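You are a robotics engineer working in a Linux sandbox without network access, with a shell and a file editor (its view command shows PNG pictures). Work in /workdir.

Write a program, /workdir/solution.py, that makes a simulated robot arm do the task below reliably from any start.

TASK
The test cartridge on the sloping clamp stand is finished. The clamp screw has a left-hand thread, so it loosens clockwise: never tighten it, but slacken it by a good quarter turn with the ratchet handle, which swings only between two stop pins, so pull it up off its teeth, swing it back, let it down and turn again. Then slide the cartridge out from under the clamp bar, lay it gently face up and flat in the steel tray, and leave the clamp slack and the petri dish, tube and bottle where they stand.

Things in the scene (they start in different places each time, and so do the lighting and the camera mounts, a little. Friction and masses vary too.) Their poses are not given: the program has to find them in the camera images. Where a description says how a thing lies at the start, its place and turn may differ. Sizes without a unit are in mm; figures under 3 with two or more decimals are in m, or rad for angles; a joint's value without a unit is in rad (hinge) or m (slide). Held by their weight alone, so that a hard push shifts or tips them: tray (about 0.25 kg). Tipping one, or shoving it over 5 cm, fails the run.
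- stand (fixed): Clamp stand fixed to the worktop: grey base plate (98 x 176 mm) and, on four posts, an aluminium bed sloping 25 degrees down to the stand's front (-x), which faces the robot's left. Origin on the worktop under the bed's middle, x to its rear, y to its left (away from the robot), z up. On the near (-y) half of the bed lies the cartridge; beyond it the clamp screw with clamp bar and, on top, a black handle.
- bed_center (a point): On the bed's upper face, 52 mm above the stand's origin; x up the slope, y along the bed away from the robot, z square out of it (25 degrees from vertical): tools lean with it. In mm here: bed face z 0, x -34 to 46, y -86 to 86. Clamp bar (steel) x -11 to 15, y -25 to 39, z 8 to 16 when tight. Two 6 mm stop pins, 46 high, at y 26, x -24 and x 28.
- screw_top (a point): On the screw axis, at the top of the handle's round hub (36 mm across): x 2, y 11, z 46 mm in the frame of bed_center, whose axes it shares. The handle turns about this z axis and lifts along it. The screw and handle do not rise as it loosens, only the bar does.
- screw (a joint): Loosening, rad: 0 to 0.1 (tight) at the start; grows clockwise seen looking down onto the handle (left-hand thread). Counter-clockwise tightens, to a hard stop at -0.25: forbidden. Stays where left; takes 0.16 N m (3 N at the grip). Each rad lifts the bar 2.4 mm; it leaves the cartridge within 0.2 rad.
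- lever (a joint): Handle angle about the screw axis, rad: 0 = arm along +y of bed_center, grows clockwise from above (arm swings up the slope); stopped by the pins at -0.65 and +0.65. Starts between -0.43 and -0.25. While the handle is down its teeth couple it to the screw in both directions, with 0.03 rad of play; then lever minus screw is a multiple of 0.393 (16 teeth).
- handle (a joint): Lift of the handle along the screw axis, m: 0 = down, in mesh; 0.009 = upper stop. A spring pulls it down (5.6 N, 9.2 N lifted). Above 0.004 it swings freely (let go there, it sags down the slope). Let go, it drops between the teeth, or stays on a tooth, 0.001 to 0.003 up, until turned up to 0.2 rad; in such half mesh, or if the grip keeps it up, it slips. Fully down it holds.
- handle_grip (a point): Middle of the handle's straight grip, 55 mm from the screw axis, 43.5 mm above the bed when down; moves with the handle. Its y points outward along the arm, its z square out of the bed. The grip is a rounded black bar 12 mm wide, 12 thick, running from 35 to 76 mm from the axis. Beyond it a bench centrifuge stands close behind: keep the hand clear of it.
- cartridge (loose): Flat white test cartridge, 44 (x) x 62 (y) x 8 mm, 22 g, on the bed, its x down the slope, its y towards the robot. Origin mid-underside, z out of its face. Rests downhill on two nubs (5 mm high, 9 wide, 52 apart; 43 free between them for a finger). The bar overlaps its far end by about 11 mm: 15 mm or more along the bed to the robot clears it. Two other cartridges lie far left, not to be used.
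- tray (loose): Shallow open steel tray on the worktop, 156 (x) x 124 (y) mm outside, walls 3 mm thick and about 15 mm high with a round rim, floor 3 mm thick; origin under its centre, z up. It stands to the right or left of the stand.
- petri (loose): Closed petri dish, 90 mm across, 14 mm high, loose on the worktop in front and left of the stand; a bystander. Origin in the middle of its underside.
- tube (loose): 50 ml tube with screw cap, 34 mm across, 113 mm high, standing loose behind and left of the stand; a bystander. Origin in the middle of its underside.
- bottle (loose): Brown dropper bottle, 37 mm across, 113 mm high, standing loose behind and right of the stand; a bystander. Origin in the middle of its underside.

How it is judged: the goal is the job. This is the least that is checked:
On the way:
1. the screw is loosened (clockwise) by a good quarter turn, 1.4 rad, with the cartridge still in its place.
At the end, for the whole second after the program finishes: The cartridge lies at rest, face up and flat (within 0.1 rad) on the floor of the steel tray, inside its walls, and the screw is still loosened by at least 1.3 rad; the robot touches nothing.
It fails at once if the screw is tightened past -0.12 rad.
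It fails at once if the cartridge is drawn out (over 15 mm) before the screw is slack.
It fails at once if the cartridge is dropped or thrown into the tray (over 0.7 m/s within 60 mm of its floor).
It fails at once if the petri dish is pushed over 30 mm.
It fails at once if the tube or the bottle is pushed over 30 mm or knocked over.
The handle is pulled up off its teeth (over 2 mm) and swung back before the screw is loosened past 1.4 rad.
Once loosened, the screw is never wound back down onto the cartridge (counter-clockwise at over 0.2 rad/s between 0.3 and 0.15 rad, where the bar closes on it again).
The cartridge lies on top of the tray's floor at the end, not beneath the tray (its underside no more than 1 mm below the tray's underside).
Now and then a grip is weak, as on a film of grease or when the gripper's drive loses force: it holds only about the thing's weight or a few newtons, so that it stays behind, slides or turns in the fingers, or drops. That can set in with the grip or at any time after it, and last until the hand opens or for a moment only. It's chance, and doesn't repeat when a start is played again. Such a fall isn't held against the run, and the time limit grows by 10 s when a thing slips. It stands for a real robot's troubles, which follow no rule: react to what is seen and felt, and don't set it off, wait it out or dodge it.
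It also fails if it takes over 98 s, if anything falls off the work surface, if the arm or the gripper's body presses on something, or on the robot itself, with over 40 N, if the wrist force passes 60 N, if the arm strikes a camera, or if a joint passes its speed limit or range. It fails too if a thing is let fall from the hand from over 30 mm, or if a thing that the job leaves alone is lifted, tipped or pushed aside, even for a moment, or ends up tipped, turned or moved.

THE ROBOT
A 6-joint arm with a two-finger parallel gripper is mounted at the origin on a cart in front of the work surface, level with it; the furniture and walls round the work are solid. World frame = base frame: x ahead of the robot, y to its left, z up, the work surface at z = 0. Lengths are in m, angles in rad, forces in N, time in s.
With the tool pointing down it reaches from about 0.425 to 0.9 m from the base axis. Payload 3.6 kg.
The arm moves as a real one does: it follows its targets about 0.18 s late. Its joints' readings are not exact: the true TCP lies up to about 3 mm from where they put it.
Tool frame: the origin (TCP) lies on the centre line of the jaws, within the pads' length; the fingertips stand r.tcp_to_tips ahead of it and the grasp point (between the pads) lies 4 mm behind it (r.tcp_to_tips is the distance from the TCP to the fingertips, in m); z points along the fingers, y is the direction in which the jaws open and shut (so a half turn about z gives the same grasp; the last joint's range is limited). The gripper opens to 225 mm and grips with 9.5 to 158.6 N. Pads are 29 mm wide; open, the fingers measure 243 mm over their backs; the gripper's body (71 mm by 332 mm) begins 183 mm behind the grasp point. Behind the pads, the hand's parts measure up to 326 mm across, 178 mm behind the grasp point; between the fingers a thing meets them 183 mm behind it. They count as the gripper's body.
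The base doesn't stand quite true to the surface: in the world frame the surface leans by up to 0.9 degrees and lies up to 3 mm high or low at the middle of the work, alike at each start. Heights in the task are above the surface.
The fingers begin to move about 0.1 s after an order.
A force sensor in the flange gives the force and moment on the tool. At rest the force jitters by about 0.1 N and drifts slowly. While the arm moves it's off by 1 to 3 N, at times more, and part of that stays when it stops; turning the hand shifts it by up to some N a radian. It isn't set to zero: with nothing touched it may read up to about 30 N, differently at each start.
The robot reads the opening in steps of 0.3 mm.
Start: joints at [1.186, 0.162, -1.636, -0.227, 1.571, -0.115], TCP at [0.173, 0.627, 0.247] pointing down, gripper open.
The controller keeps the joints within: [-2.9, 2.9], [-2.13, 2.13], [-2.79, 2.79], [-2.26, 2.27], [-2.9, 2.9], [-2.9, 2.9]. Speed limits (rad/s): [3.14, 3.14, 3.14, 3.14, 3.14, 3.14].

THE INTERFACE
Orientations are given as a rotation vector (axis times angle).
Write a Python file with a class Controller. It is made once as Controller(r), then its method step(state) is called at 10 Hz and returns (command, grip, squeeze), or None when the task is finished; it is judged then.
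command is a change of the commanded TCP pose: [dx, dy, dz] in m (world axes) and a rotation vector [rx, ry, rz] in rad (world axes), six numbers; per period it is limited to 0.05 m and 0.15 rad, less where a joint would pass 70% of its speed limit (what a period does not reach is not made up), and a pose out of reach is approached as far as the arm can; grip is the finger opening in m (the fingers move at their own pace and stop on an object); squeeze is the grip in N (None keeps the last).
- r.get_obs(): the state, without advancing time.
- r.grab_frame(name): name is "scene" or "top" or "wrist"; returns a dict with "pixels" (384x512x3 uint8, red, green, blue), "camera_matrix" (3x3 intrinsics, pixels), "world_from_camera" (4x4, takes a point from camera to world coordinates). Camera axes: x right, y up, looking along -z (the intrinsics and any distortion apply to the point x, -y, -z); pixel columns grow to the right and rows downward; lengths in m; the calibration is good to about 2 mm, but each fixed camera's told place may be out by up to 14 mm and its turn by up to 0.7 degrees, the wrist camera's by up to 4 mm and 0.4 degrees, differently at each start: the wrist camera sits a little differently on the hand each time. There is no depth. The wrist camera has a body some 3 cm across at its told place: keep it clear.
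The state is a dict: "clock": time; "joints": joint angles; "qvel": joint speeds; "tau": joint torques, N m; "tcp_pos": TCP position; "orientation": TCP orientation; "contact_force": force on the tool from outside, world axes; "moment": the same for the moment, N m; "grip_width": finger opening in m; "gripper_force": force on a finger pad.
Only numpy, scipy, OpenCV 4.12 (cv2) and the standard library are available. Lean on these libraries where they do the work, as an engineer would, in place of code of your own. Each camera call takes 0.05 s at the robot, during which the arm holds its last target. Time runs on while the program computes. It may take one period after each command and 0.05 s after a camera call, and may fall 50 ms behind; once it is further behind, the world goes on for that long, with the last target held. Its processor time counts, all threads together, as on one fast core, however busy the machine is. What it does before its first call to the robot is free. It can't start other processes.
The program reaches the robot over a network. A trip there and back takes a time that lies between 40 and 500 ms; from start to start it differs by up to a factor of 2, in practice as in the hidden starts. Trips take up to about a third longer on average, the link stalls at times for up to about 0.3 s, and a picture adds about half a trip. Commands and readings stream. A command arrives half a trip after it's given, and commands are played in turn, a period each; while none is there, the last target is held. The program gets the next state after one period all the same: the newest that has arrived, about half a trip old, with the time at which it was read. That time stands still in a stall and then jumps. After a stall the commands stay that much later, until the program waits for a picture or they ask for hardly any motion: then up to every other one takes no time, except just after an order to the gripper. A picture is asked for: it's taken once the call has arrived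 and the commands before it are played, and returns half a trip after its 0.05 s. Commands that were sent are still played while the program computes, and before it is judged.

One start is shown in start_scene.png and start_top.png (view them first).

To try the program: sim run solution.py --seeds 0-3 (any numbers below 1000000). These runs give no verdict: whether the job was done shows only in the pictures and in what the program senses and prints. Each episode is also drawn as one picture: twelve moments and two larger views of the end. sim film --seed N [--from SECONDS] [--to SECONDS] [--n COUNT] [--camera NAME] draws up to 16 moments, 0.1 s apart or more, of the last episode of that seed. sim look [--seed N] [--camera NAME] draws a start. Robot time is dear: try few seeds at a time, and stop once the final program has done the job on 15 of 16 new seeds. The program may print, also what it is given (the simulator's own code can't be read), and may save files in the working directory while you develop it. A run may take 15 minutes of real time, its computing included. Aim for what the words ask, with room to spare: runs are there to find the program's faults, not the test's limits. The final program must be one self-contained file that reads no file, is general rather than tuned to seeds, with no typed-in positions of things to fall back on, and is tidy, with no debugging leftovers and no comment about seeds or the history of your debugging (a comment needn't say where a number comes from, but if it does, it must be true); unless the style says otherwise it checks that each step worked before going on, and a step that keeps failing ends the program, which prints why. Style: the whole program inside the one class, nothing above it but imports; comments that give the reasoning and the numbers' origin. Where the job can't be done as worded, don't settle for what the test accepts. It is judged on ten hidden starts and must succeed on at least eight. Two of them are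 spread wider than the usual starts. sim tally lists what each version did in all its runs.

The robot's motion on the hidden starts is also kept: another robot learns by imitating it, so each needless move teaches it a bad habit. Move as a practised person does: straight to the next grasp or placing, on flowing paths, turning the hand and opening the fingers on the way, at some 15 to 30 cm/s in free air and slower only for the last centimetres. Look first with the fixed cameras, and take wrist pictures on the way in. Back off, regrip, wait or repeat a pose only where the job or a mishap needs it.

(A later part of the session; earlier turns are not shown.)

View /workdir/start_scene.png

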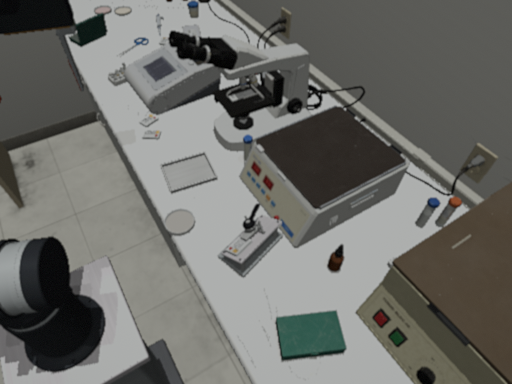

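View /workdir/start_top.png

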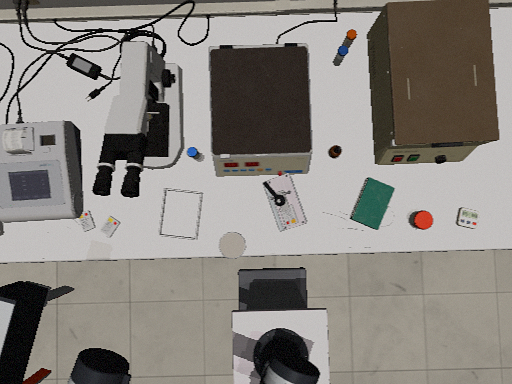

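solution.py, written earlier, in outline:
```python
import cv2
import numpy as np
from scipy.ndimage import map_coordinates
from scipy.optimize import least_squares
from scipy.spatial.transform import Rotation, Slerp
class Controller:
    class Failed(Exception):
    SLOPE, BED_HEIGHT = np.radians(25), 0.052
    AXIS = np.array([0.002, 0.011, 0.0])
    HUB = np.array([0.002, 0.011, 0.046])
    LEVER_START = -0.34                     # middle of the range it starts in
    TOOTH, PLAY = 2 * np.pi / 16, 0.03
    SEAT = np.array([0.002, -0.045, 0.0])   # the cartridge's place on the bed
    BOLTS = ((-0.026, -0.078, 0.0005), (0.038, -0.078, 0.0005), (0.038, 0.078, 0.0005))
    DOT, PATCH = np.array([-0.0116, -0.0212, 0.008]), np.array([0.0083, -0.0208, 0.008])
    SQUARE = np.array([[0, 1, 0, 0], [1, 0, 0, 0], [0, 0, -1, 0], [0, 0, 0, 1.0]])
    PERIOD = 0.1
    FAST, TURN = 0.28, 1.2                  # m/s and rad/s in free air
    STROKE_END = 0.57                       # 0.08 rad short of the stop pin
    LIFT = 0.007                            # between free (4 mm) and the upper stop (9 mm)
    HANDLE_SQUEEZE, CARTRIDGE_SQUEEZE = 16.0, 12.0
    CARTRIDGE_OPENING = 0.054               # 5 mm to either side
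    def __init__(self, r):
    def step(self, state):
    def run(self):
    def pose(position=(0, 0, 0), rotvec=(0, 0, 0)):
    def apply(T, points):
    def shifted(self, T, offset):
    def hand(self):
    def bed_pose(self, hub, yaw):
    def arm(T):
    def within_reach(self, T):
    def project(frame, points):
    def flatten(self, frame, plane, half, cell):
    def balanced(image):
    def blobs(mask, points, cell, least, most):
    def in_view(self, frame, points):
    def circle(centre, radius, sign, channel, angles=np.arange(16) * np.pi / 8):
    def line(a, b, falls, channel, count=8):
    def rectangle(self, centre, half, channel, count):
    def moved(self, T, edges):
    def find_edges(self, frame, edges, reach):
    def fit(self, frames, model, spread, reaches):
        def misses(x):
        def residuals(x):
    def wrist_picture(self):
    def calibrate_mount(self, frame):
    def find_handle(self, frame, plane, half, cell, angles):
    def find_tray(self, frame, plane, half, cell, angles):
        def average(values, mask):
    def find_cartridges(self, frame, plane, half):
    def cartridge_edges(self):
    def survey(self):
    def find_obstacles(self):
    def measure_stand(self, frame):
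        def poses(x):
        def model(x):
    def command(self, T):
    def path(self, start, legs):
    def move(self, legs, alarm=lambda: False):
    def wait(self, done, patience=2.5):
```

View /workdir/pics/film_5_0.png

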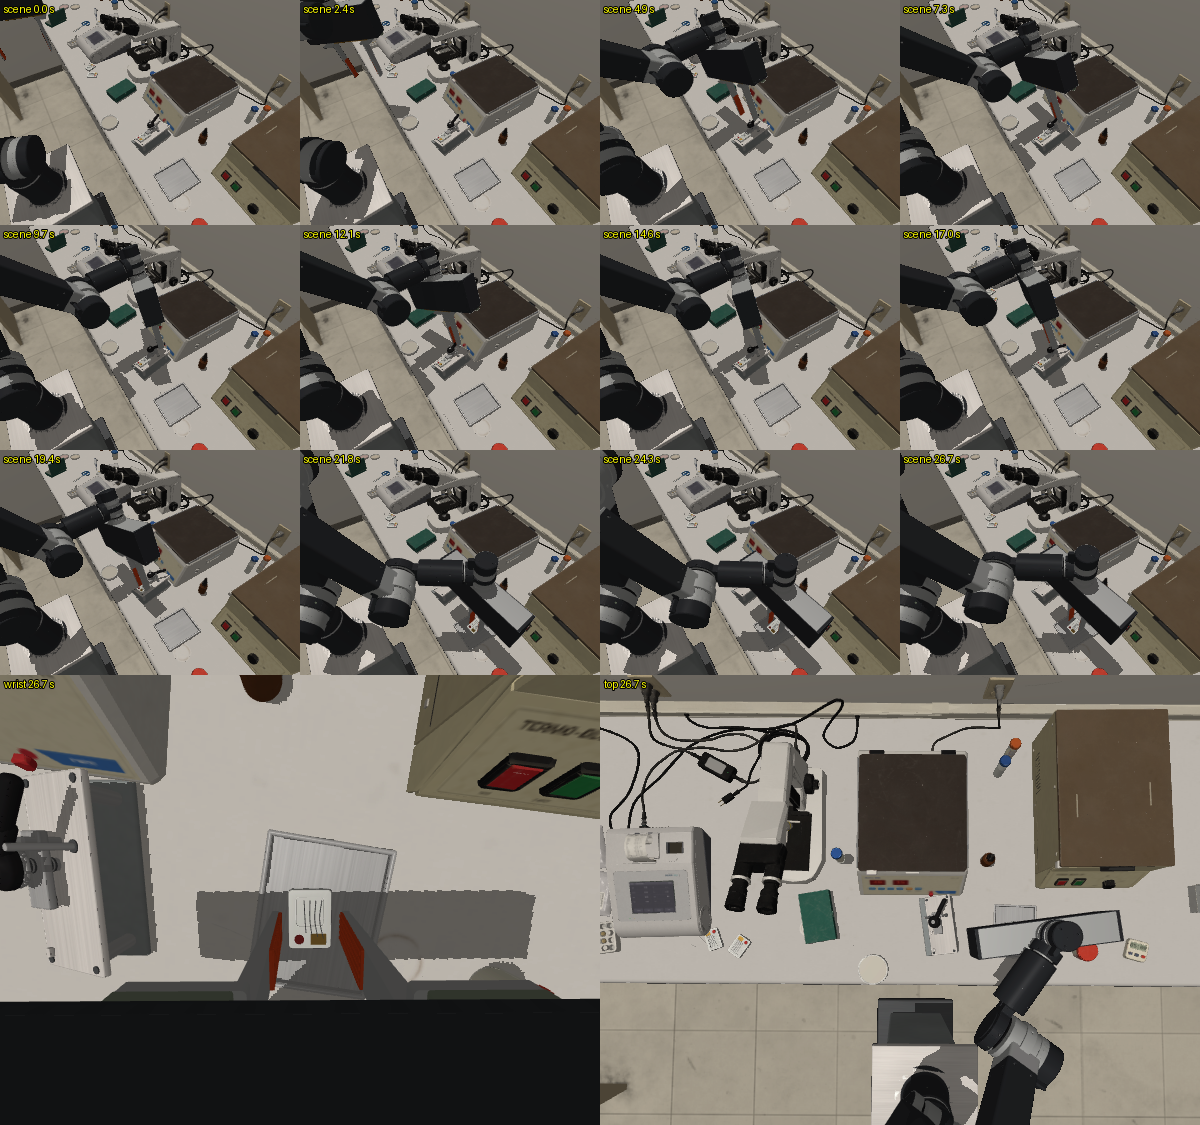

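```bash
cd /workdir; cat > jt.py <<'E'
import pickle,glob,sys,numpy as np
from scipy.spatial.transform import Rotation as Ro
import matplotlib; matplotlib.use('Agg'); import matplotlib.pyplot as plt
E
python3 jt.py; cat > kin.py <<'E'
import numpy as np
def ik(T):
    z=T[:3,2];W=T[:3,3]-.3798*z;r=np.sqrt(W[0]**2+W[1]**2-.0748**2);q1=np.arctan2(W[1],W[0])-np.arctan2(.0748,r)
    er=np.array([np.cos(q1),np.sin(q1),0]);et=np.array([-er[1],er[0],0]);up=np.array([0,0,1.])
    link=np.arctan2(z@er,-z[2]);J=np.array([r-.2409*np.cos(link),W[2]-.2799-.2409*np.sin(link)])
    e=np.arccos(np.clip((J@J-.4294**2-.3445**2)/(2*.4294*.3445),-1,1))
    q2=np.arctan2(J[0],J[1])-np.arctan2(.3445*np.sin(e),.4294+.3445*np.cos(e))
    q4=np.pi/2-link-q2-e; q5=np.arccos(-z@et); d=er*np.cos(link)+up*np.sin(link)
    q6=np.arctan2(T[:3,0]@np.cross(z,d),T[:3,0]@d)
    return np.array([q1,q2,-e,q4,q5,q6])
E
cat > jt.py <<'E'
import pickle,glob,sys,numpy as np,cv2
from kin import ik
from solution import Controller as C
np.set_printoptions(precision=1,suppress=True,linewidth=200,floatmode='fixed')
D=pickle.load(open(sorted(glob.glob('d/run_*'))[int(sys.argv[1])],'rb'))
L=D['log'];Q=np.array([l[0]['joints'] for l in L]);Qc=np.array([ik(l[1]) for l in L]);Qm=np.array([ik(C.pose(l[0]['tcp_pos'],l[0]['orientation'])) for l in L])
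print(np.abs(Qm-Q).max(0)*1e3)
t0,t1=map(float,sys.argv[2:4]);q0=None
for i,l in enumerate(L):
    if t0<l[0]['clock']<t1:
        if q0 is None:q0=Qc[i]
        print('%.2f'%l[0]['clock'],' | '.join('%6.1f %6.1f %6.1f'%((Qc[i,j]-q0[j])*1e3,(Qm[i,j]-q0[j])*1e3,l[0]['tau'][j]) for j in range(5)))
E
python3 jt.py -1 5.7 20.5
```

```text
[0.0 0.1 0.1 0.1 0.0 0.0]
5.71    0.0    2.7  -12.9 |    0.0   -7.7  -20.7 |    0.0    8.2   16.6 |    0.0   12.8  -18.2 |    0.0   -0.6   -0.1
5.82    0.0    1.1  -13.0 |    0.0   -3.3  -20.3 |    0.0    3.4   16.3 |    0.0    4.3  -18.0 |    0.0   -0.3   -0.1
5.92    0.0    0.6  -13.2 |    0.0   -1.8  -19.6 |    0.0    1.5   15.9 |    0.0    1.3  -18.0 |    0.0   -0.2   -0.1
6.02    0.0    0.4  -13.3 |    0.0   -1.4  -19.3 |    0.0    0.7   15.8 |    0.0    0.3  -18.0 |    0.0   -0.0   -0.1
6.12    0.0    0.4  -13.3 |    0.0   -1.2  -19.2 |    0.0    0.3   15.7 |    0.0    0.0  -18.0 |    0.0    0.0   -0.1
6.22    0.0    0.4  -13.3 |    0.0   -1.2  -19.1 |    0.0    0.0   15.7 |    0.0   -0.1  -18.0 |    0.0    0.1   -0.1
6.32    0.0    0.2  -11.0 |    0.0   -1.1  -18.9 |    0.0    0.0   15.4 |    0.0   -0.4  -17.2 |    0.0   -0.2   -0.1
6.42   -1.0    0.0  -11.8 |   -0.1   -1.1  -18.7 |    0.4    0.0   15.2 |    0.1   -0.4  -17.2 |   -0.0   -0.1   -0.0
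6.52   -3.9    0.0  -11.9 |   -0.7   -1.1  -18.4 |    1.6    0.0   14.9 |    0.5   -0.4  -16.9 |   -0.1   -0.1    0.1
6.62   -8.9   -0.0  -12.0 |   -1.7   -1.2  -18.2 |    3.4    0.0   14.7 |    1.0   -0.4  -16.7 |   -0.2   -0.1    0.1
6.72  -14.9    0.0  -13.2 |   -3.3   -1.1  -18.7 |    5.1   -0.0   15.4 |    1.5   -0.4  -16.3 |   -0.3   -0.1    0.2
6.82  -21.0   -1.0  -14.6 |   -5.3   -1.2  -21.0 |    6.1    0.1   17.9 |    1.8   -0.8  -14.6 |   -0.3   -0.0    0.2
6.92  -27.0   -3.4  -15.5 |   -7.9   -1.2  -26.1 |    6.4    0.1   22.3 |    1.9   -2.3  -11.7 |   -0.4   -0.1    0.1
7.03  -33.1   -7.6  -17.9 |  -10.9   -1.3  -35.4 |    6.0    0.3   27.9 |    1.8   -4.5   -7.5 |   -0.5   -0.1    0.0
7.12  -39.2  -12.2  -18.6 |  -14.4   -1.3  -46.1 |    5.0    1.1   26.5 |    1.5   -5.5   -6.4 |   -0.5   -0.1   -0.0
7.22  -45.2  -17.7  -19.3 |  -18.4   -1.2  -60.9 |    3.3    2.7   24.0 |    1.0   -5.6   -6.0 |   -0.5   -0.1   -0.1
7.32  -51.2  -23.6  -19.1 |  -22.7   -2.7  -59.1 |    0.9    3.5   23.8 |    0.3   -5.5   -5.8 |   -0.5   -0.1   -0.2
7.42  -57.0  -29.6  -18.6 |  -27.5   -5.4  -58.2 |   -2.1    3.6   21.9 |   -0.7   -5.6   -6.0 |   -0.5   -0.2   -0.3
7.51  -62.8  -35.3  -17.1 |  -32.7   -8.2  -60.5 |   -5.8    3.6   18.4 |   -1.8   -5.4   -6.4 |   -0.4   -0.1   -0.3
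7.61  -67.5  -41.6  -15.4 |  -37.3  -11.4  -65.7 |   -9.2    3.4   12.4 |   -2.8   -5.2   -7.2 |   -0.4   -0.0   -0.4
7.72  -70.4  -48.3  -15.3 |  -40.1  -15.4  -66.5 |  -11.4    2.1   11.2 |   -3.4   -5.2   -8.4 |   -0.4   -0.1   -0.4
7.83  -71.3  -54.7  -14.7 |  -41.0  -20.4  -65.1 |  -12.1   -0.4    9.4 |   -3.6   -5.2   -9.9 |   -0.4   -0.1   -0.4
7.92  -71.0  -60.1  -14.3 |  -41.8  -25.1  -64.3 |  -11.6   -2.9    7.9 |   -2.1   -5.2  -11.3 |   -0.4   -0.2   -0.4
8.02  -70.1  -64.3  -13.7 |  -44.2  -29.0  -63.4 |   -9.8   -5.3    7.1 |    2.3   -5.3  -12.5 |   -0.4   -0.2   -0.4
8.12  -68.7  -67.6  -12.7 |  -48.1  -32.2  -62.6 |   -7.0   -7.3    6.9 |    9.8   -5.2  -13.3 |   -0.4   -0.3   -0.4
8.22  -67.3  -69.5  -11.9 |  -52.0  -34.1  -62.6 |   -4.0   -8.6    8.0 |   17.3   -5.2  -12.8 |   -0.4   -0.8   -0.2
8.32  -66.4  -70.0  -11.3 |  -54.3  -35.3  -66.0 |   -2.3   -9.1   11.6 |   21.7   -5.2   -9.4 |   -0.4   -0.8   -0.2
8.42  -66.1  -70.0   -6.3 |  -55.1  -36.9  -71.7 |   -1.7   -9.5   18.4 |   23.2   -4.6   -4.4 |   -0.4   -0.7   -0.2
8.53  -66.1  -70.0    0.4 |  -55.1  -40.1  -69.6 |   -1.7   -9.4   27.8 |   23.2   -0.2   -1.5 |   -0.4   -1.5    0.4
8.62  -66.1  -70.0    5.0 |  -55.1  -43.5  -68.2 |   -1.7   -9.4   35.3 |   23.2    4.6    0.3 |   -0.4   -3.1    1.2
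8.72  -66.1  -70.0    7.1 |  -55.1  -45.7  -69.2 |   -1.7   -9.2   37.4 |   23.2    7.8    1.5 |   -0.4   -3.0    1.1
8.82  -66.1  -70.0    7.8 |  -55.1  -46.9  -70.5 |   -1.7   -8.4   37.2 |   23.2   10.5    1.2 |   -0.4   -2.9    1.1
8.93  -66.1  -70.0    7.9 |  -55.1  -47.3  -70.7 |   -1.7   -8.0   37.2 |   23.2   11.6    1.3 |   -0.4   -2.9    1.1
9.02  -66.1  -70.0    7.9 |  -55.1  -47.4  -70.7 |   -1.7   -7.9   37.2 |   23.2   11.9    1.3 |   -0.4   -2.9    1.1
9.12  -65.2  -70.0    7.9 |  -54.1  -47.5  -70.6 |   -0.9   -7.8   37.2 |   23.4   12.0    1.2 |   -0.4   -2.9    1.1
9.22  -62.4  -70.0    7.9 |  -51.3  -47.5  -70.6 |    1.2   -7.8   37.2 |   24.0   12.0    1.3 |   -0.4   -2.8    1.1
9.32  -57.6  -70.0    8.0 |  -46.6  -47.5  -70.5 |    4.6   -7.8   37.2 |   25.0   12.1    1.3 |   -0.5   -2.8    1.1
9.43  -51.8  -70.0   10.9 |  -41.4  -47.5  -66.5 |    8.3   -7.7   37.8 |   26.0   12.2    1.0 |   -0.5   -2.9    1.1
9.45  -45.9  -70.0   12.8 |  -36.5  -47.5  -64.0 |   11.3   -7.6   38.2 |   26.9   12.3    0.9 |   -0.5   -2.8    1.1
9.62  -39.9  -67.7   13.8 |  -32.1  -47.5  -31.7 |   13.7   -5.8   40.1 |   27.5   13.5    0.0 |   -0.5   -1.5    0.1
9.72  -33.9  -64.1   13.3 |  -28.1  -47.3  -15.4 |   15.4   -3.8   41.7 |   28.0   14.7   -0.8 |   -0.5   -0.3   -0.4
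9.82  -27.8  -59.3   13.2 |  -24.6  -44.0  -17.4 |   16.4   -1.0   41.7 |   28.3   15.5   -0.7 |   -0.4    0.1   -0.4
9.91  -21.7  -54.4   13.0 |  -21.6  -40.0  -18.0 |   16.7    1.8   41.2 |   28.4   16.2   -0.6 |   -0.4    0.2   -0.5
10.03  -15.6  -47.6   12.8 |  -19.0  -34.9  -18.4 |   16.3    4.9   40.7 |   28.3   16.8   -0.4 |   -0.3    0.5   -0.6
10.12   -9.5  -42.0   12.6 |  -17.0  -31.1  -18.6 |   15.3    6.8   40.4 |   28.0   17.2   -0.2 |   -0.2    0.7   -0.6
10.22   -4.4  -36.0   12.4 |  -15.6  -27.4  -18.8 |   14.1    8.2   40.0 |   27.6   17.5   -0.1 |   -0.1    0.9   -0.7
10.32   -1.4  -29.9   12.3 |  -14.8  -24.1  -19.0 |   13.2    9.0   39.6 |   27.4   17.6    0.0 |   -0.0    1.1   -0.8
10.42   -0.4  -23.9   12.1 |  -14.6  -21.4  -19.2 |   12.9    9.1   38.6 |   27.3   17.5   -0.1 |   -0.0    1.4   -0.8
10.53   -0.7  -17.4   12.1 |  -13.8  -18.8  -20.5 |   12.2    9.0   35.3 |   25.8   18.0   -1.6 |   -0.0    1.7   -0.9
10.62   -1.6  -12.7   12.2 |  -11.4  -17.2  -21.4 |   10.4    9.0   32.2 |   21.2   18.9   -3.3 |   -0.0    2.0   -1.0
10.72   -3.0   -8.9   12.4 |   -7.4  -15.8  -22.5 |    7.4    8.9   29.6 |   13.5   19.9   -5.1 |   -0.1    2.2   -1.0
10.82   -4.5   -6.7   13.4 |   -3.4  -15.2  -22.0 |    4.4    9.0   31.6 |    5.8   20.9   -4.8 |   -0.1    2.1   -1.3
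10.92   -5.4   -5.4   15.1 |   -1.0  -14.6  -20.6 |    2.7    9.0   29.5 |    1.2   21.2   -6.9 |   -0.1    2.0   -1.4
11.03   -5.7   -5.3   10.9 |   -0.1  -12.8  -18.6 |    2.1    9.1   22.1 |   -0.4   21.1  -14.7 |   -0.1    1.9   -1.4
11.12   -5.7   -5.4    5.1 |   -0.1  -10.0  -20.0 |    2.1    8.9   13.9 |   -0.4   18.9  -18.8 |   -0.1    1.5   -1.0
11.22   -5.7   -5.4   -0.2 |   -0.1   -6.7  -18.1 |    2.1    7.0   16.1 |   -0.4   13.3  -18.5 |   -0.1    0.4   -0.6
11.32   -5.7   -5.3   -3.1 |   -0.1   -4.1  -17.1 |    2.1    5.1   16.2 |   -0.4    8.1  -18.5 |   -0.1   -0.2   -0.3
11.42   -5.7   -5.4   -4.0 |   -0.1   -2.7  -16.7 |    2.1    3.9   16.4 |   -0.4    5.1  -18.6 |   -0.1   -0.8    0.0
11.53   -5.7   -5.3   -4.1 |   -0.1   -1.9  -17.5 |    2.1    3.3   16.4 |   -0.4    3.9  -18.6 |   -0.1   -1.1    0.1
11.62   -5.7   -5.4   -4.1 |   -0.1   -1.8  -17.1 |    2.1    3.1   16.4 |   -0.4    3.5  -18.6 |   -0.1   -1.2    0.2
11.72   -6.7   -5.3   -4.1 |   -0.4   -1.7  -17.0 |    2.4    3.1   16.4 |   -0.3    3.3  -18.7 |   -0.1   -1.2    0.2
11.82   -9.7   -5.4   -4.1 |   -1.1   -1.7  -16.9 |    3.3    3.0   16.4 |   -0.0    3.3  -18.7 |   -0.2   -1.3    0.2
11.92  -14.8   -5.4   -4.1 |   -2.6   -1.7  -16.9 |    4.5    3.1   16.4 |    0.4    3.3  -18.7 |   -0.3   -1.2    0.2
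12.02  -20.9   -5.3   -6.3 |   -4.6   -1.7  -17.5 |    5.6    3.1   16.7 |    0.7    3.2  -18.6 |   -0.3   -1.3    0.2
12.12  -27.0   -5.5  -10.0 |   -7.2   -1.7  -20.2 |    5.9    3.1   18.3 |    0.8    3.2  -18.5 |   -0.4   -1.3    0.1
12.22  -33.1   -7.4  -11.2 |  -10.2   -1.8  -26.4 |    5.6    3.1   21.2 |    0.7    2.2  -15.9 |   -0.5   -1.2    0.1
12.32  -39.2  -10.9  -13.4 |  -13.7   -1.8  -36.6 |    4.6    3.2   24.7 |    0.4    0.5  -12.6 |   -0.5   -1.2    0.0
12.41  -45.3  -15.2  -15.3 |  -17.6   -1.8  -49.1 |    2.9    3.3   27.2 |   -0.1   -1.3   -9.6 |   -0.5   -1.2   -0.0
12.52  -51.3  -20.9  -17.0 |  -22.0   -1.9  -62.1 |    0.5    3.3   28.3 |   -0.9   -3.2   -6.8 |   -0.5   -1.1   -0.1
12.62  -57.2  -26.5  -18.2 |  -26.8   -4.1  -59.5 |   -2.5    3.3   27.1 |   -1.8   -3.8   -6.5 |   -0.5   -1.0   -0.2
12.72  -63.0  -32.5  -16.8 |  -32.1   -7.1  -60.8 |   -6.2    3.3   23.8 |   -2.9   -3.7   -6.9 |   -0.4   -1.1   -0.2
12.81  -67.7  -38.3  -15.1 |  -36.6  -10.0  -64.7 |   -9.6    3.2   18.7 |   -3.9   -3.6   -7.6 |   -0.4   -1.0   -0.3
12.92  -70.6  -45.0  -14.4 |  -39.5  -13.6  -69.2 |  -11.8    2.5   15.0 |   -4.6   -3.4   -8.7 |   -0.4   -0.9   -0.3
13.02  -71.5  -51.0  -14.5 |  -40.4  -18.1  -67.8 |  -12.6    0.6   13.1 |   -4.8   -3.4  -10.0 |   -0.4   -1.0   -0.3
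13.12  -71.5  -56.8  -14.0 |  -40.4  -22.9  -66.7 |  -12.6   -2.0   11.3 |   -4.8   -3.5  -11.5 |   -0.4   -1.0   -0.4
13.22  -71.5  -61.8  -13.3 |  -40.4  -27.5  -65.6 |  -12.6   -4.7   10.1 |   -4.8   -3.5  -12.9 |   -0.4   -1.0   -0.4
13.32  -71.5  -65.5  -11.4 |  -40.4  -31.0  -64.5 |  -12.6   -6.8    9.9 |   -4.8   -3.6  -13.8 |   -0.4   -1.2   -0.4
13.42  -71.5  -67.7  -11.4 |  -40.4  -33.0  -63.6 |  -12.6   -8.2    9.7 |   -4.8   -3.5  -14.3 |   -0.4   -1.2   -0.4
13.52  -71.5  -68.5  -11.5 |  -40.4  -33.9  -63.5 |  -12.6   -8.7    9.6 |   -4.8   -3.5  -14.5 |   -0.4   -1.2   -0.4
13.62  -71.5  -68.9  -11.6 |  -40.4  -34.2  -63.6 |  -12.6   -9.0    9.6 |   -4.8   -3.5  -14.6 |   -0.4   -1.2   -0.4
13.72  -71.5  -68.9  -11.8 |  -40.4  -34.3  -63.7 |  -12.6   -9.0    9.8 |   -4.8   -3.5  -14.6 |   -0.4   -1.6   -0.2
13.82  -71.5  -68.9  -11.8 |  -40.4  -34.3  -63.7 |  -12.6   -9.1    9.7 |   -4.8   -3.5  -14.6 |   -0.4   -1.6   -0.2
13.93  -71.5  -68.9  -11.8 |  -40.4  -34.3  -63.7 |  -12.6   -9.1    9.7 |   -4.8   -3.5  -14.6 |   -0.4   -1.6   -0.2
14.02  -71.5  -68.9  -11.8 |  -40.4  -34.3  -63.7 |  -12.6   -9.1    9.7 |   -4.8   -3.5  -14.6 |   -0.4   -1.6   -0.2
14.12  -71.5  -69.0  -11.8 |  -40.4  -34.3  -63.7 |  -12.6   -9.1    9.7 |   -4.8   -3.5  -14.6 |   -0.4   -1.6   -0.1
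14.22  -71.5  -68.9  -11.8 |  -40.4  -34.3  -63.7 |  -12.6   -9.0    9.7 |   -4.8   -3.5  -14.6 |   -0.4   -1.6   -0.2
14.32  -71.5  -69.0  -11.8 |  -40.4  -34.3  -63.7 |  -12.6   -9.1    9.7 |   -4.8   -3.5  -14.6 |   -0.4   -1.6   -0.2
14.41  -71.5  -68.9  -11.8 |  -40.4  -34.3  -63.7 |  -12.6   -9.1    9.7 |   -4.8   -3.5  -14.6 |   -0.4   -1.7   -0.2
14.52  -71.5  -68.9  -11.8 |  -40.4  -34.3  -63.7 |  -12.6   -9.1    9.7 |   -4.8   -3.5  -14.6 |   -0.4   -1.6   -0.1
14.62  -71.5  -69.0  -11.8 |  -40.4  -34.3  -63.7 |  -12.6   -9.1    9.7 |   -4.8   -3.5  -14.6 |   -0.4   -1.6   -0.1
14.72  -71.5  -69.0  -11.8 |  -40.4  -34.4  -63.7 |  -12.6   -9.1    9.7 |   -4.8   -3.5  -14.6 |   -0.4   -1.6   -0.2
14.81  -71.5  -68.9  -11.8 |  -40.4  -34.4  -63.7 |  -12.6   -9.1    9.7 |   -4.8   -3.6  -14.6 |   -0.4   -1.6   -0.2
14.92  -71.5  -69.0  -11.8 |  -40.4  -34.3  -63.7 |  -12.6   -9.1    9.7 |   -4.8   -3.5  -14.6 |   -0.4   -1.6   -0.2
15.03  -71.5  -69.0  -11.8 |  -40.4  -34.3  -63.7 |  -12.6   -9.1    9.7 |   -4.8   -3.5  -14.6 |   -0.4   -1.6   -0.2
15.12  -71.5  -69.0  -11.8 |  -40.4  -34.3  -63.7 |  -12.6   -9.1    9.7 |   -4.8   -3.5  -14.6 |   -0.4   -1.6   -0.2
15.22  -71.5  -68.9  -11.8 |  -40.4  -34.3  -63.7 |  -12.6   -9.1    9.7 |   -4.8   -3.5  -14.6 |   -0.4   -1.6   -0.2
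15.32  -71.5  -68.9  -11.8 |  -40.4  -34.3  -63.7 |  -12.6   -9.1    9.7 |   -4.8   -3.5  -14.6 |   -0.4   -1.6   -0.1
15.42  -71.5  -68.9  -11.8 |  -40.4  -34.4  -63.7 |  -12.6   -9.1    9.7 |   -4.8   -3.5  -14.6 |   -0.4   -1.7   -0.2
15.52  -71.5  -68.9  -11.8 |  -40.4  -34.3  -63.7 |  -12.6   -9.1    9.7 |   -4.8   -3.5  -14.6 |   -0.4   -1.7   -0.1
15.62  -71.5  -69.0  -11.8 |  -40.4  -34.3  -63.7 |  -12.6   -9.1    9.7 |   -4.8   -3.5  -14.6 |   -0.4   -1.6   -0.2
15.72  -71.5  -68.9  -11.8 |  -40.4  -34.3  -63.7 |  -12.6   -9.1    9.7 |   -4.8   -3.5  -14.6 |   -0.4   -1.7   -0.2
15.82  -71.5  -68.9  -11.8 |  -40.4  -34.3  -63.7 |  -12.6   -9.1    9.7 |   -4.8   -3.5  -14.6 |   -0.4   -1.6   -0.2
15.92  -71.5  -68.9  -11.8 |  -40.4  -34.3  -63.7 |  -12.6   -9.1    9.7 |   -4.8   -3.5  -14.6 |   -0.4   -1.3   -0.1
16.02  -70.1  -68.9  -13.4 |  -44.4  -34.2  -72.6 |   -9.7  -11.0   16.5 |    2.7   -3.4  -14.9 |   -0.4   -1.2   -0.1
16.12  -65.7  -69.0  -14.0 |  -56.1  -35.4  -73.6 |   -0.9  -11.8   16.5 |   25.3   -3.4  -15.7 |   -0.4   -1.2   -0.1
16.22  -58.5  -69.7  -13.2 |  -74.9  -37.3  -72.9 |   14.2  -12.1   16.3 |   62.4   -3.4  -16.3 |   -0.5   -1.1   -0.0
16.32  -50.4  -70.0  -12.4 |  -98.5  -39.5  -74.1 |   21.0  -12.2   19.2 |   96.5   -3.3  -13.5 |   -0.5   -1.2    0.0
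16.40  -43.1  -70.0   -3.2 | -126.4  -42.9  -75.6 |    4.7  -12.1   31.3 |  111.4   -3.2   -2.8 |   -0.5   -1.2    0.1
16.52  -36.5  -69.5   15.0 | -159.4  -53.3  -78.4 |  -34.1  -10.1   53.7 |  108.6   16.4   -4.4 |   -0.5   -0.9   -0.1
16.62  -29.9  -64.2   13.7 | -195.5  -68.8  -75.8 |  -83.4    1.6   49.6 |   98.5   45.9   -3.7 |   -0.4   -0.8   -0.2
16.72  -22.8  -56.7   13.6 | -232.6  -89.9  -74.0 | -131.3    9.3   47.1 |   90.8   75.8   -3.9 |   -0.4   -0.8   -0.2
16.82  -17.4  -48.0   13.0 | -263.1 -118.0  -70.9 | -175.1    7.0   10.2 |   80.0   97.4   -3.7 |   -0.3   -0.8   -0.2
16.92  -16.9  -41.5   13.0 | -275.2 -146.2  -70.4 | -211.8  -15.3   12.4 |   55.7  102.4   -4.6 |   -0.3   -0.7   -0.2
17.02  -22.6  -34.6   13.1 | -264.1 -180.0  -68.3 | -240.9  -54.9   14.0 |   12.9  102.5  -11.7 |   -0.4   -0.8   -0.1
17.12  -32.2  -27.9   12.7 | -236.8 -215.0  -64.6 | -264.4  -99.9   15.8 |  -42.3  101.4  -19.2 |   -0.4   -0.8   -0.0
17.23  -41.4  -22.1   11.9 | -207.9 -247.8  -57.2 | -283.4 -147.1   15.5 |  -94.4   89.8  -18.9 |   -0.5   -0.8    0.1
17.32  -48.3  -20.4    9.9 | -185.1 -263.6  -51.8 | -297.0 -182.7   16.0 | -134.0   70.6  -19.6 |   -0.5   -0.7    0.1
17.43  -52.9  -20.7  -16.6 | -169.2 -265.6    5.8 | -305.8 -218.3   16.8 | -160.8   33.3  -20.7 |   -0.5   -0.3   -0.4
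17.52  -55.9  -25.0  -14.6 | -158.8 -254.2    1.7 | -311.4 -242.4   14.8 | -178.1   -9.6  -19.5 |   -0.5   -0.2   -0.3
17.62  -57.6  -32.5  -13.5 | -152.5 -231.8   -3.0 | -314.6 -264.1   14.8 | -188.5  -58.0  -19.3 |   -0.5   -0.2   -0.3
17.72  -58.2  -39.6  -13.0 | -150.3 -209.1   -5.5 | -315.7 -280.6   14.2 | -191.9 -100.5  -18.9 |   -0.5   -0.2   -0.3
17.82  -58.2  -45.3  -13.4 | -150.3 -190.5   -4.7 | -315.7 -292.4   12.8 | -191.9 -133.4  -18.8 |   -0.5   -0.2   -0.3
17.92  -58.2  -50.0  -13.0 | -150.3 -175.1   -6.5 | -315.7 -302.0   12.8 | -191.9 -159.0  -18.3 |   -0.5   -0.2   -0.4
18.02  -58.2  -53.8  -12.9 | -150.3 -162.9   -7.5 | -315.7 -309.2   12.8 | -191.9 -176.7  -18.2 |   -0.5   -0.2   -0.5
18.12  -58.2  -55.8  -12.9 | -150.3 -156.7   -7.4 | -315.7 -312.8   12.5 | -191.9 -185.2  -18.1 |   -0.5   -0.2   -0.5
18.22  -58.2  -56.8  -13.1 | -150.3 -153.9   -6.9 | -315.7 -314.3   12.2 | -191.9 -188.6  -18.1 |   -0.5   -0.2   -0.6
18.32  -58.2  -57.3  -13.2 | -150.3 -152.6   -6.6 | -315.7 -315.1   12.1 | -191.9 -190.3  -18.1 |   -0.5   -0.2   -0.7
18.42  -58.2  -57.5  -13.2 | -150.3 -152.1   -6.5 | -315.7 -315.4   12.0 | -191.9 -190.9  -18.1 |   -0.5   -0.2   -0.8
18.52  -58.2  -57.6  -13.2 | -150.3 -151.9   -6.4 | -315.7 -315.5   12.0 | -191.9 -191.2  -18.1 |   -0.5   -0.2   -0.8
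18.62  -58.2  -57.6  -13.3 | -150.3 -151.8   -6.2 | -315.7 -315.7   11.9 | -191.9 -191.3  -18.0 |   -0.5   -0.2   -0.9
18.73  -59.4  -57.6  -13.3 | -151.4 -151.8   -6.2 | -315.7 -315.7   11.9 | -191.4 -191.4  -18.0 |   -0.5   -0.2   -1.0
18.82  -62.8  -57.6  -13.3 | -154.8 -151.7   -6.1 | -315.9 -315.7   11.8 | -189.7 -191.4  -18.0 |   -0.4   -0.2   -1.1
18.93  -68.4  -57.7  -13.3 | -160.3 -151.8   -6.1 | -316.1 -315.7   11.8 | -187.0 -191.4  -17.9 |   -0.4   -0.2   -1.2
19.02  -74.2  -57.6  -15.7 | -167.8 -151.7   -9.1 | -318.7 -315.7   11.7 | -184.7 -191.5  -17.7 |   -0.3   -0.2   -1.2
19.12  -78.0  -58.3  -17.7 | -177.2 -151.7  -22.5 | -326.0 -315.7   11.4 | -184.4 -191.5  -16.4 |   -0.3   -0.0   -1.3
19.22  -80.0  -60.2  -22.5 | -188.4 -151.8  -47.9 | -337.8 -315.6   11.0 | -185.9 -192.0  -13.1 |   -0.2    1.9   -2.7
19.32  -80.1  -64.3  -17.2 | -202.8 -153.6  -57.8 | -349.3 -315.7    7.6 | -183.1 -191.9   -9.9 |   -0.2    2.4   -2.6
19.42  -77.7  -70.1  -13.4 | -222.9 -158.7  -62.5 | -353.1 -318.1   11.0 | -165.6 -191.8   -6.2 |   -0.3    2.2   -2.8
19.52  -75.2  -74.9  -12.8 | -249.5 -168.4  -61.0 | -347.4 -324.2   10.8 | -132.1 -190.7   -4.6 |    1.9    2.2   -3.3
19.62  -98.8  -77.8  -12.8 | -275.9 -181.1  -60.4 | -339.3 -333.4   11.4 | -107.0 -188.2   -4.7 |   23.9    2.3   -3.9
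19.72 -172.5  -78.7  -11.9 | -294.3 -196.3  -60.5 | -333.1 -343.2   12.8 | -105.5 -183.3   -4.2 |   82.2    1.5   -3.7
19.82 -293.1  -78.7   -0.7 | -299.4 -215.6  -60.5 | -316.3 -348.7   14.2 | -102.8 -169.3   -3.7 |  175.5    1.0   -3.7
19.93 -429.6  -80.2  -16.7 | -289.0 -241.3  -57.7 | -274.8 -349.0   28.6 |  -66.0 -143.2   -4.0 |  282.0    1.1    0.4
20.02 -540.9 -101.3  -22.6 | -262.4 -265.8  -55.3 | -220.0 -348.8   49.2 |  -12.4 -121.1   -5.8 |  365.4   21.4    0.1
20.12 -615.6 -159.2  -26.0 | -224.9 -285.0  -51.0 | -173.4 -342.5   48.5 |   20.3 -110.2   -5.0 |  412.3   69.1    0.7
20.22 -659.5 -246.5  -25.2 | -184.7 -293.7  -48.7 | -145.4 -327.8   50.6 |   17.8 -100.9   -3.3 |  427.5  137.5    1.1
20.32 -688.6 -371.9  -23.0 | -144.3 -293.5   13.2 | -128.0 -291.9   45.1 |   -4.9  -73.8    0.3 |  427.9  238.3   -0.3
20.41 -716.1 -465.3  -13.7 | -103.9 -281.3    3.8 | -108.3 -255.7   50.6 |  -25.6  -40.3   -3.7 |  427.9  304.4    1.8
Traceback (most recent call last):
  File "/workdir/jt.py", line 3, in <module>
    import matplotlib; matplotlib.use('Agg'); import matplotlib.pyplot as plt
    ^^^^^^^^^^^^^^^^^
ModuleNotFoundError: No module named 'matplotlib'
```

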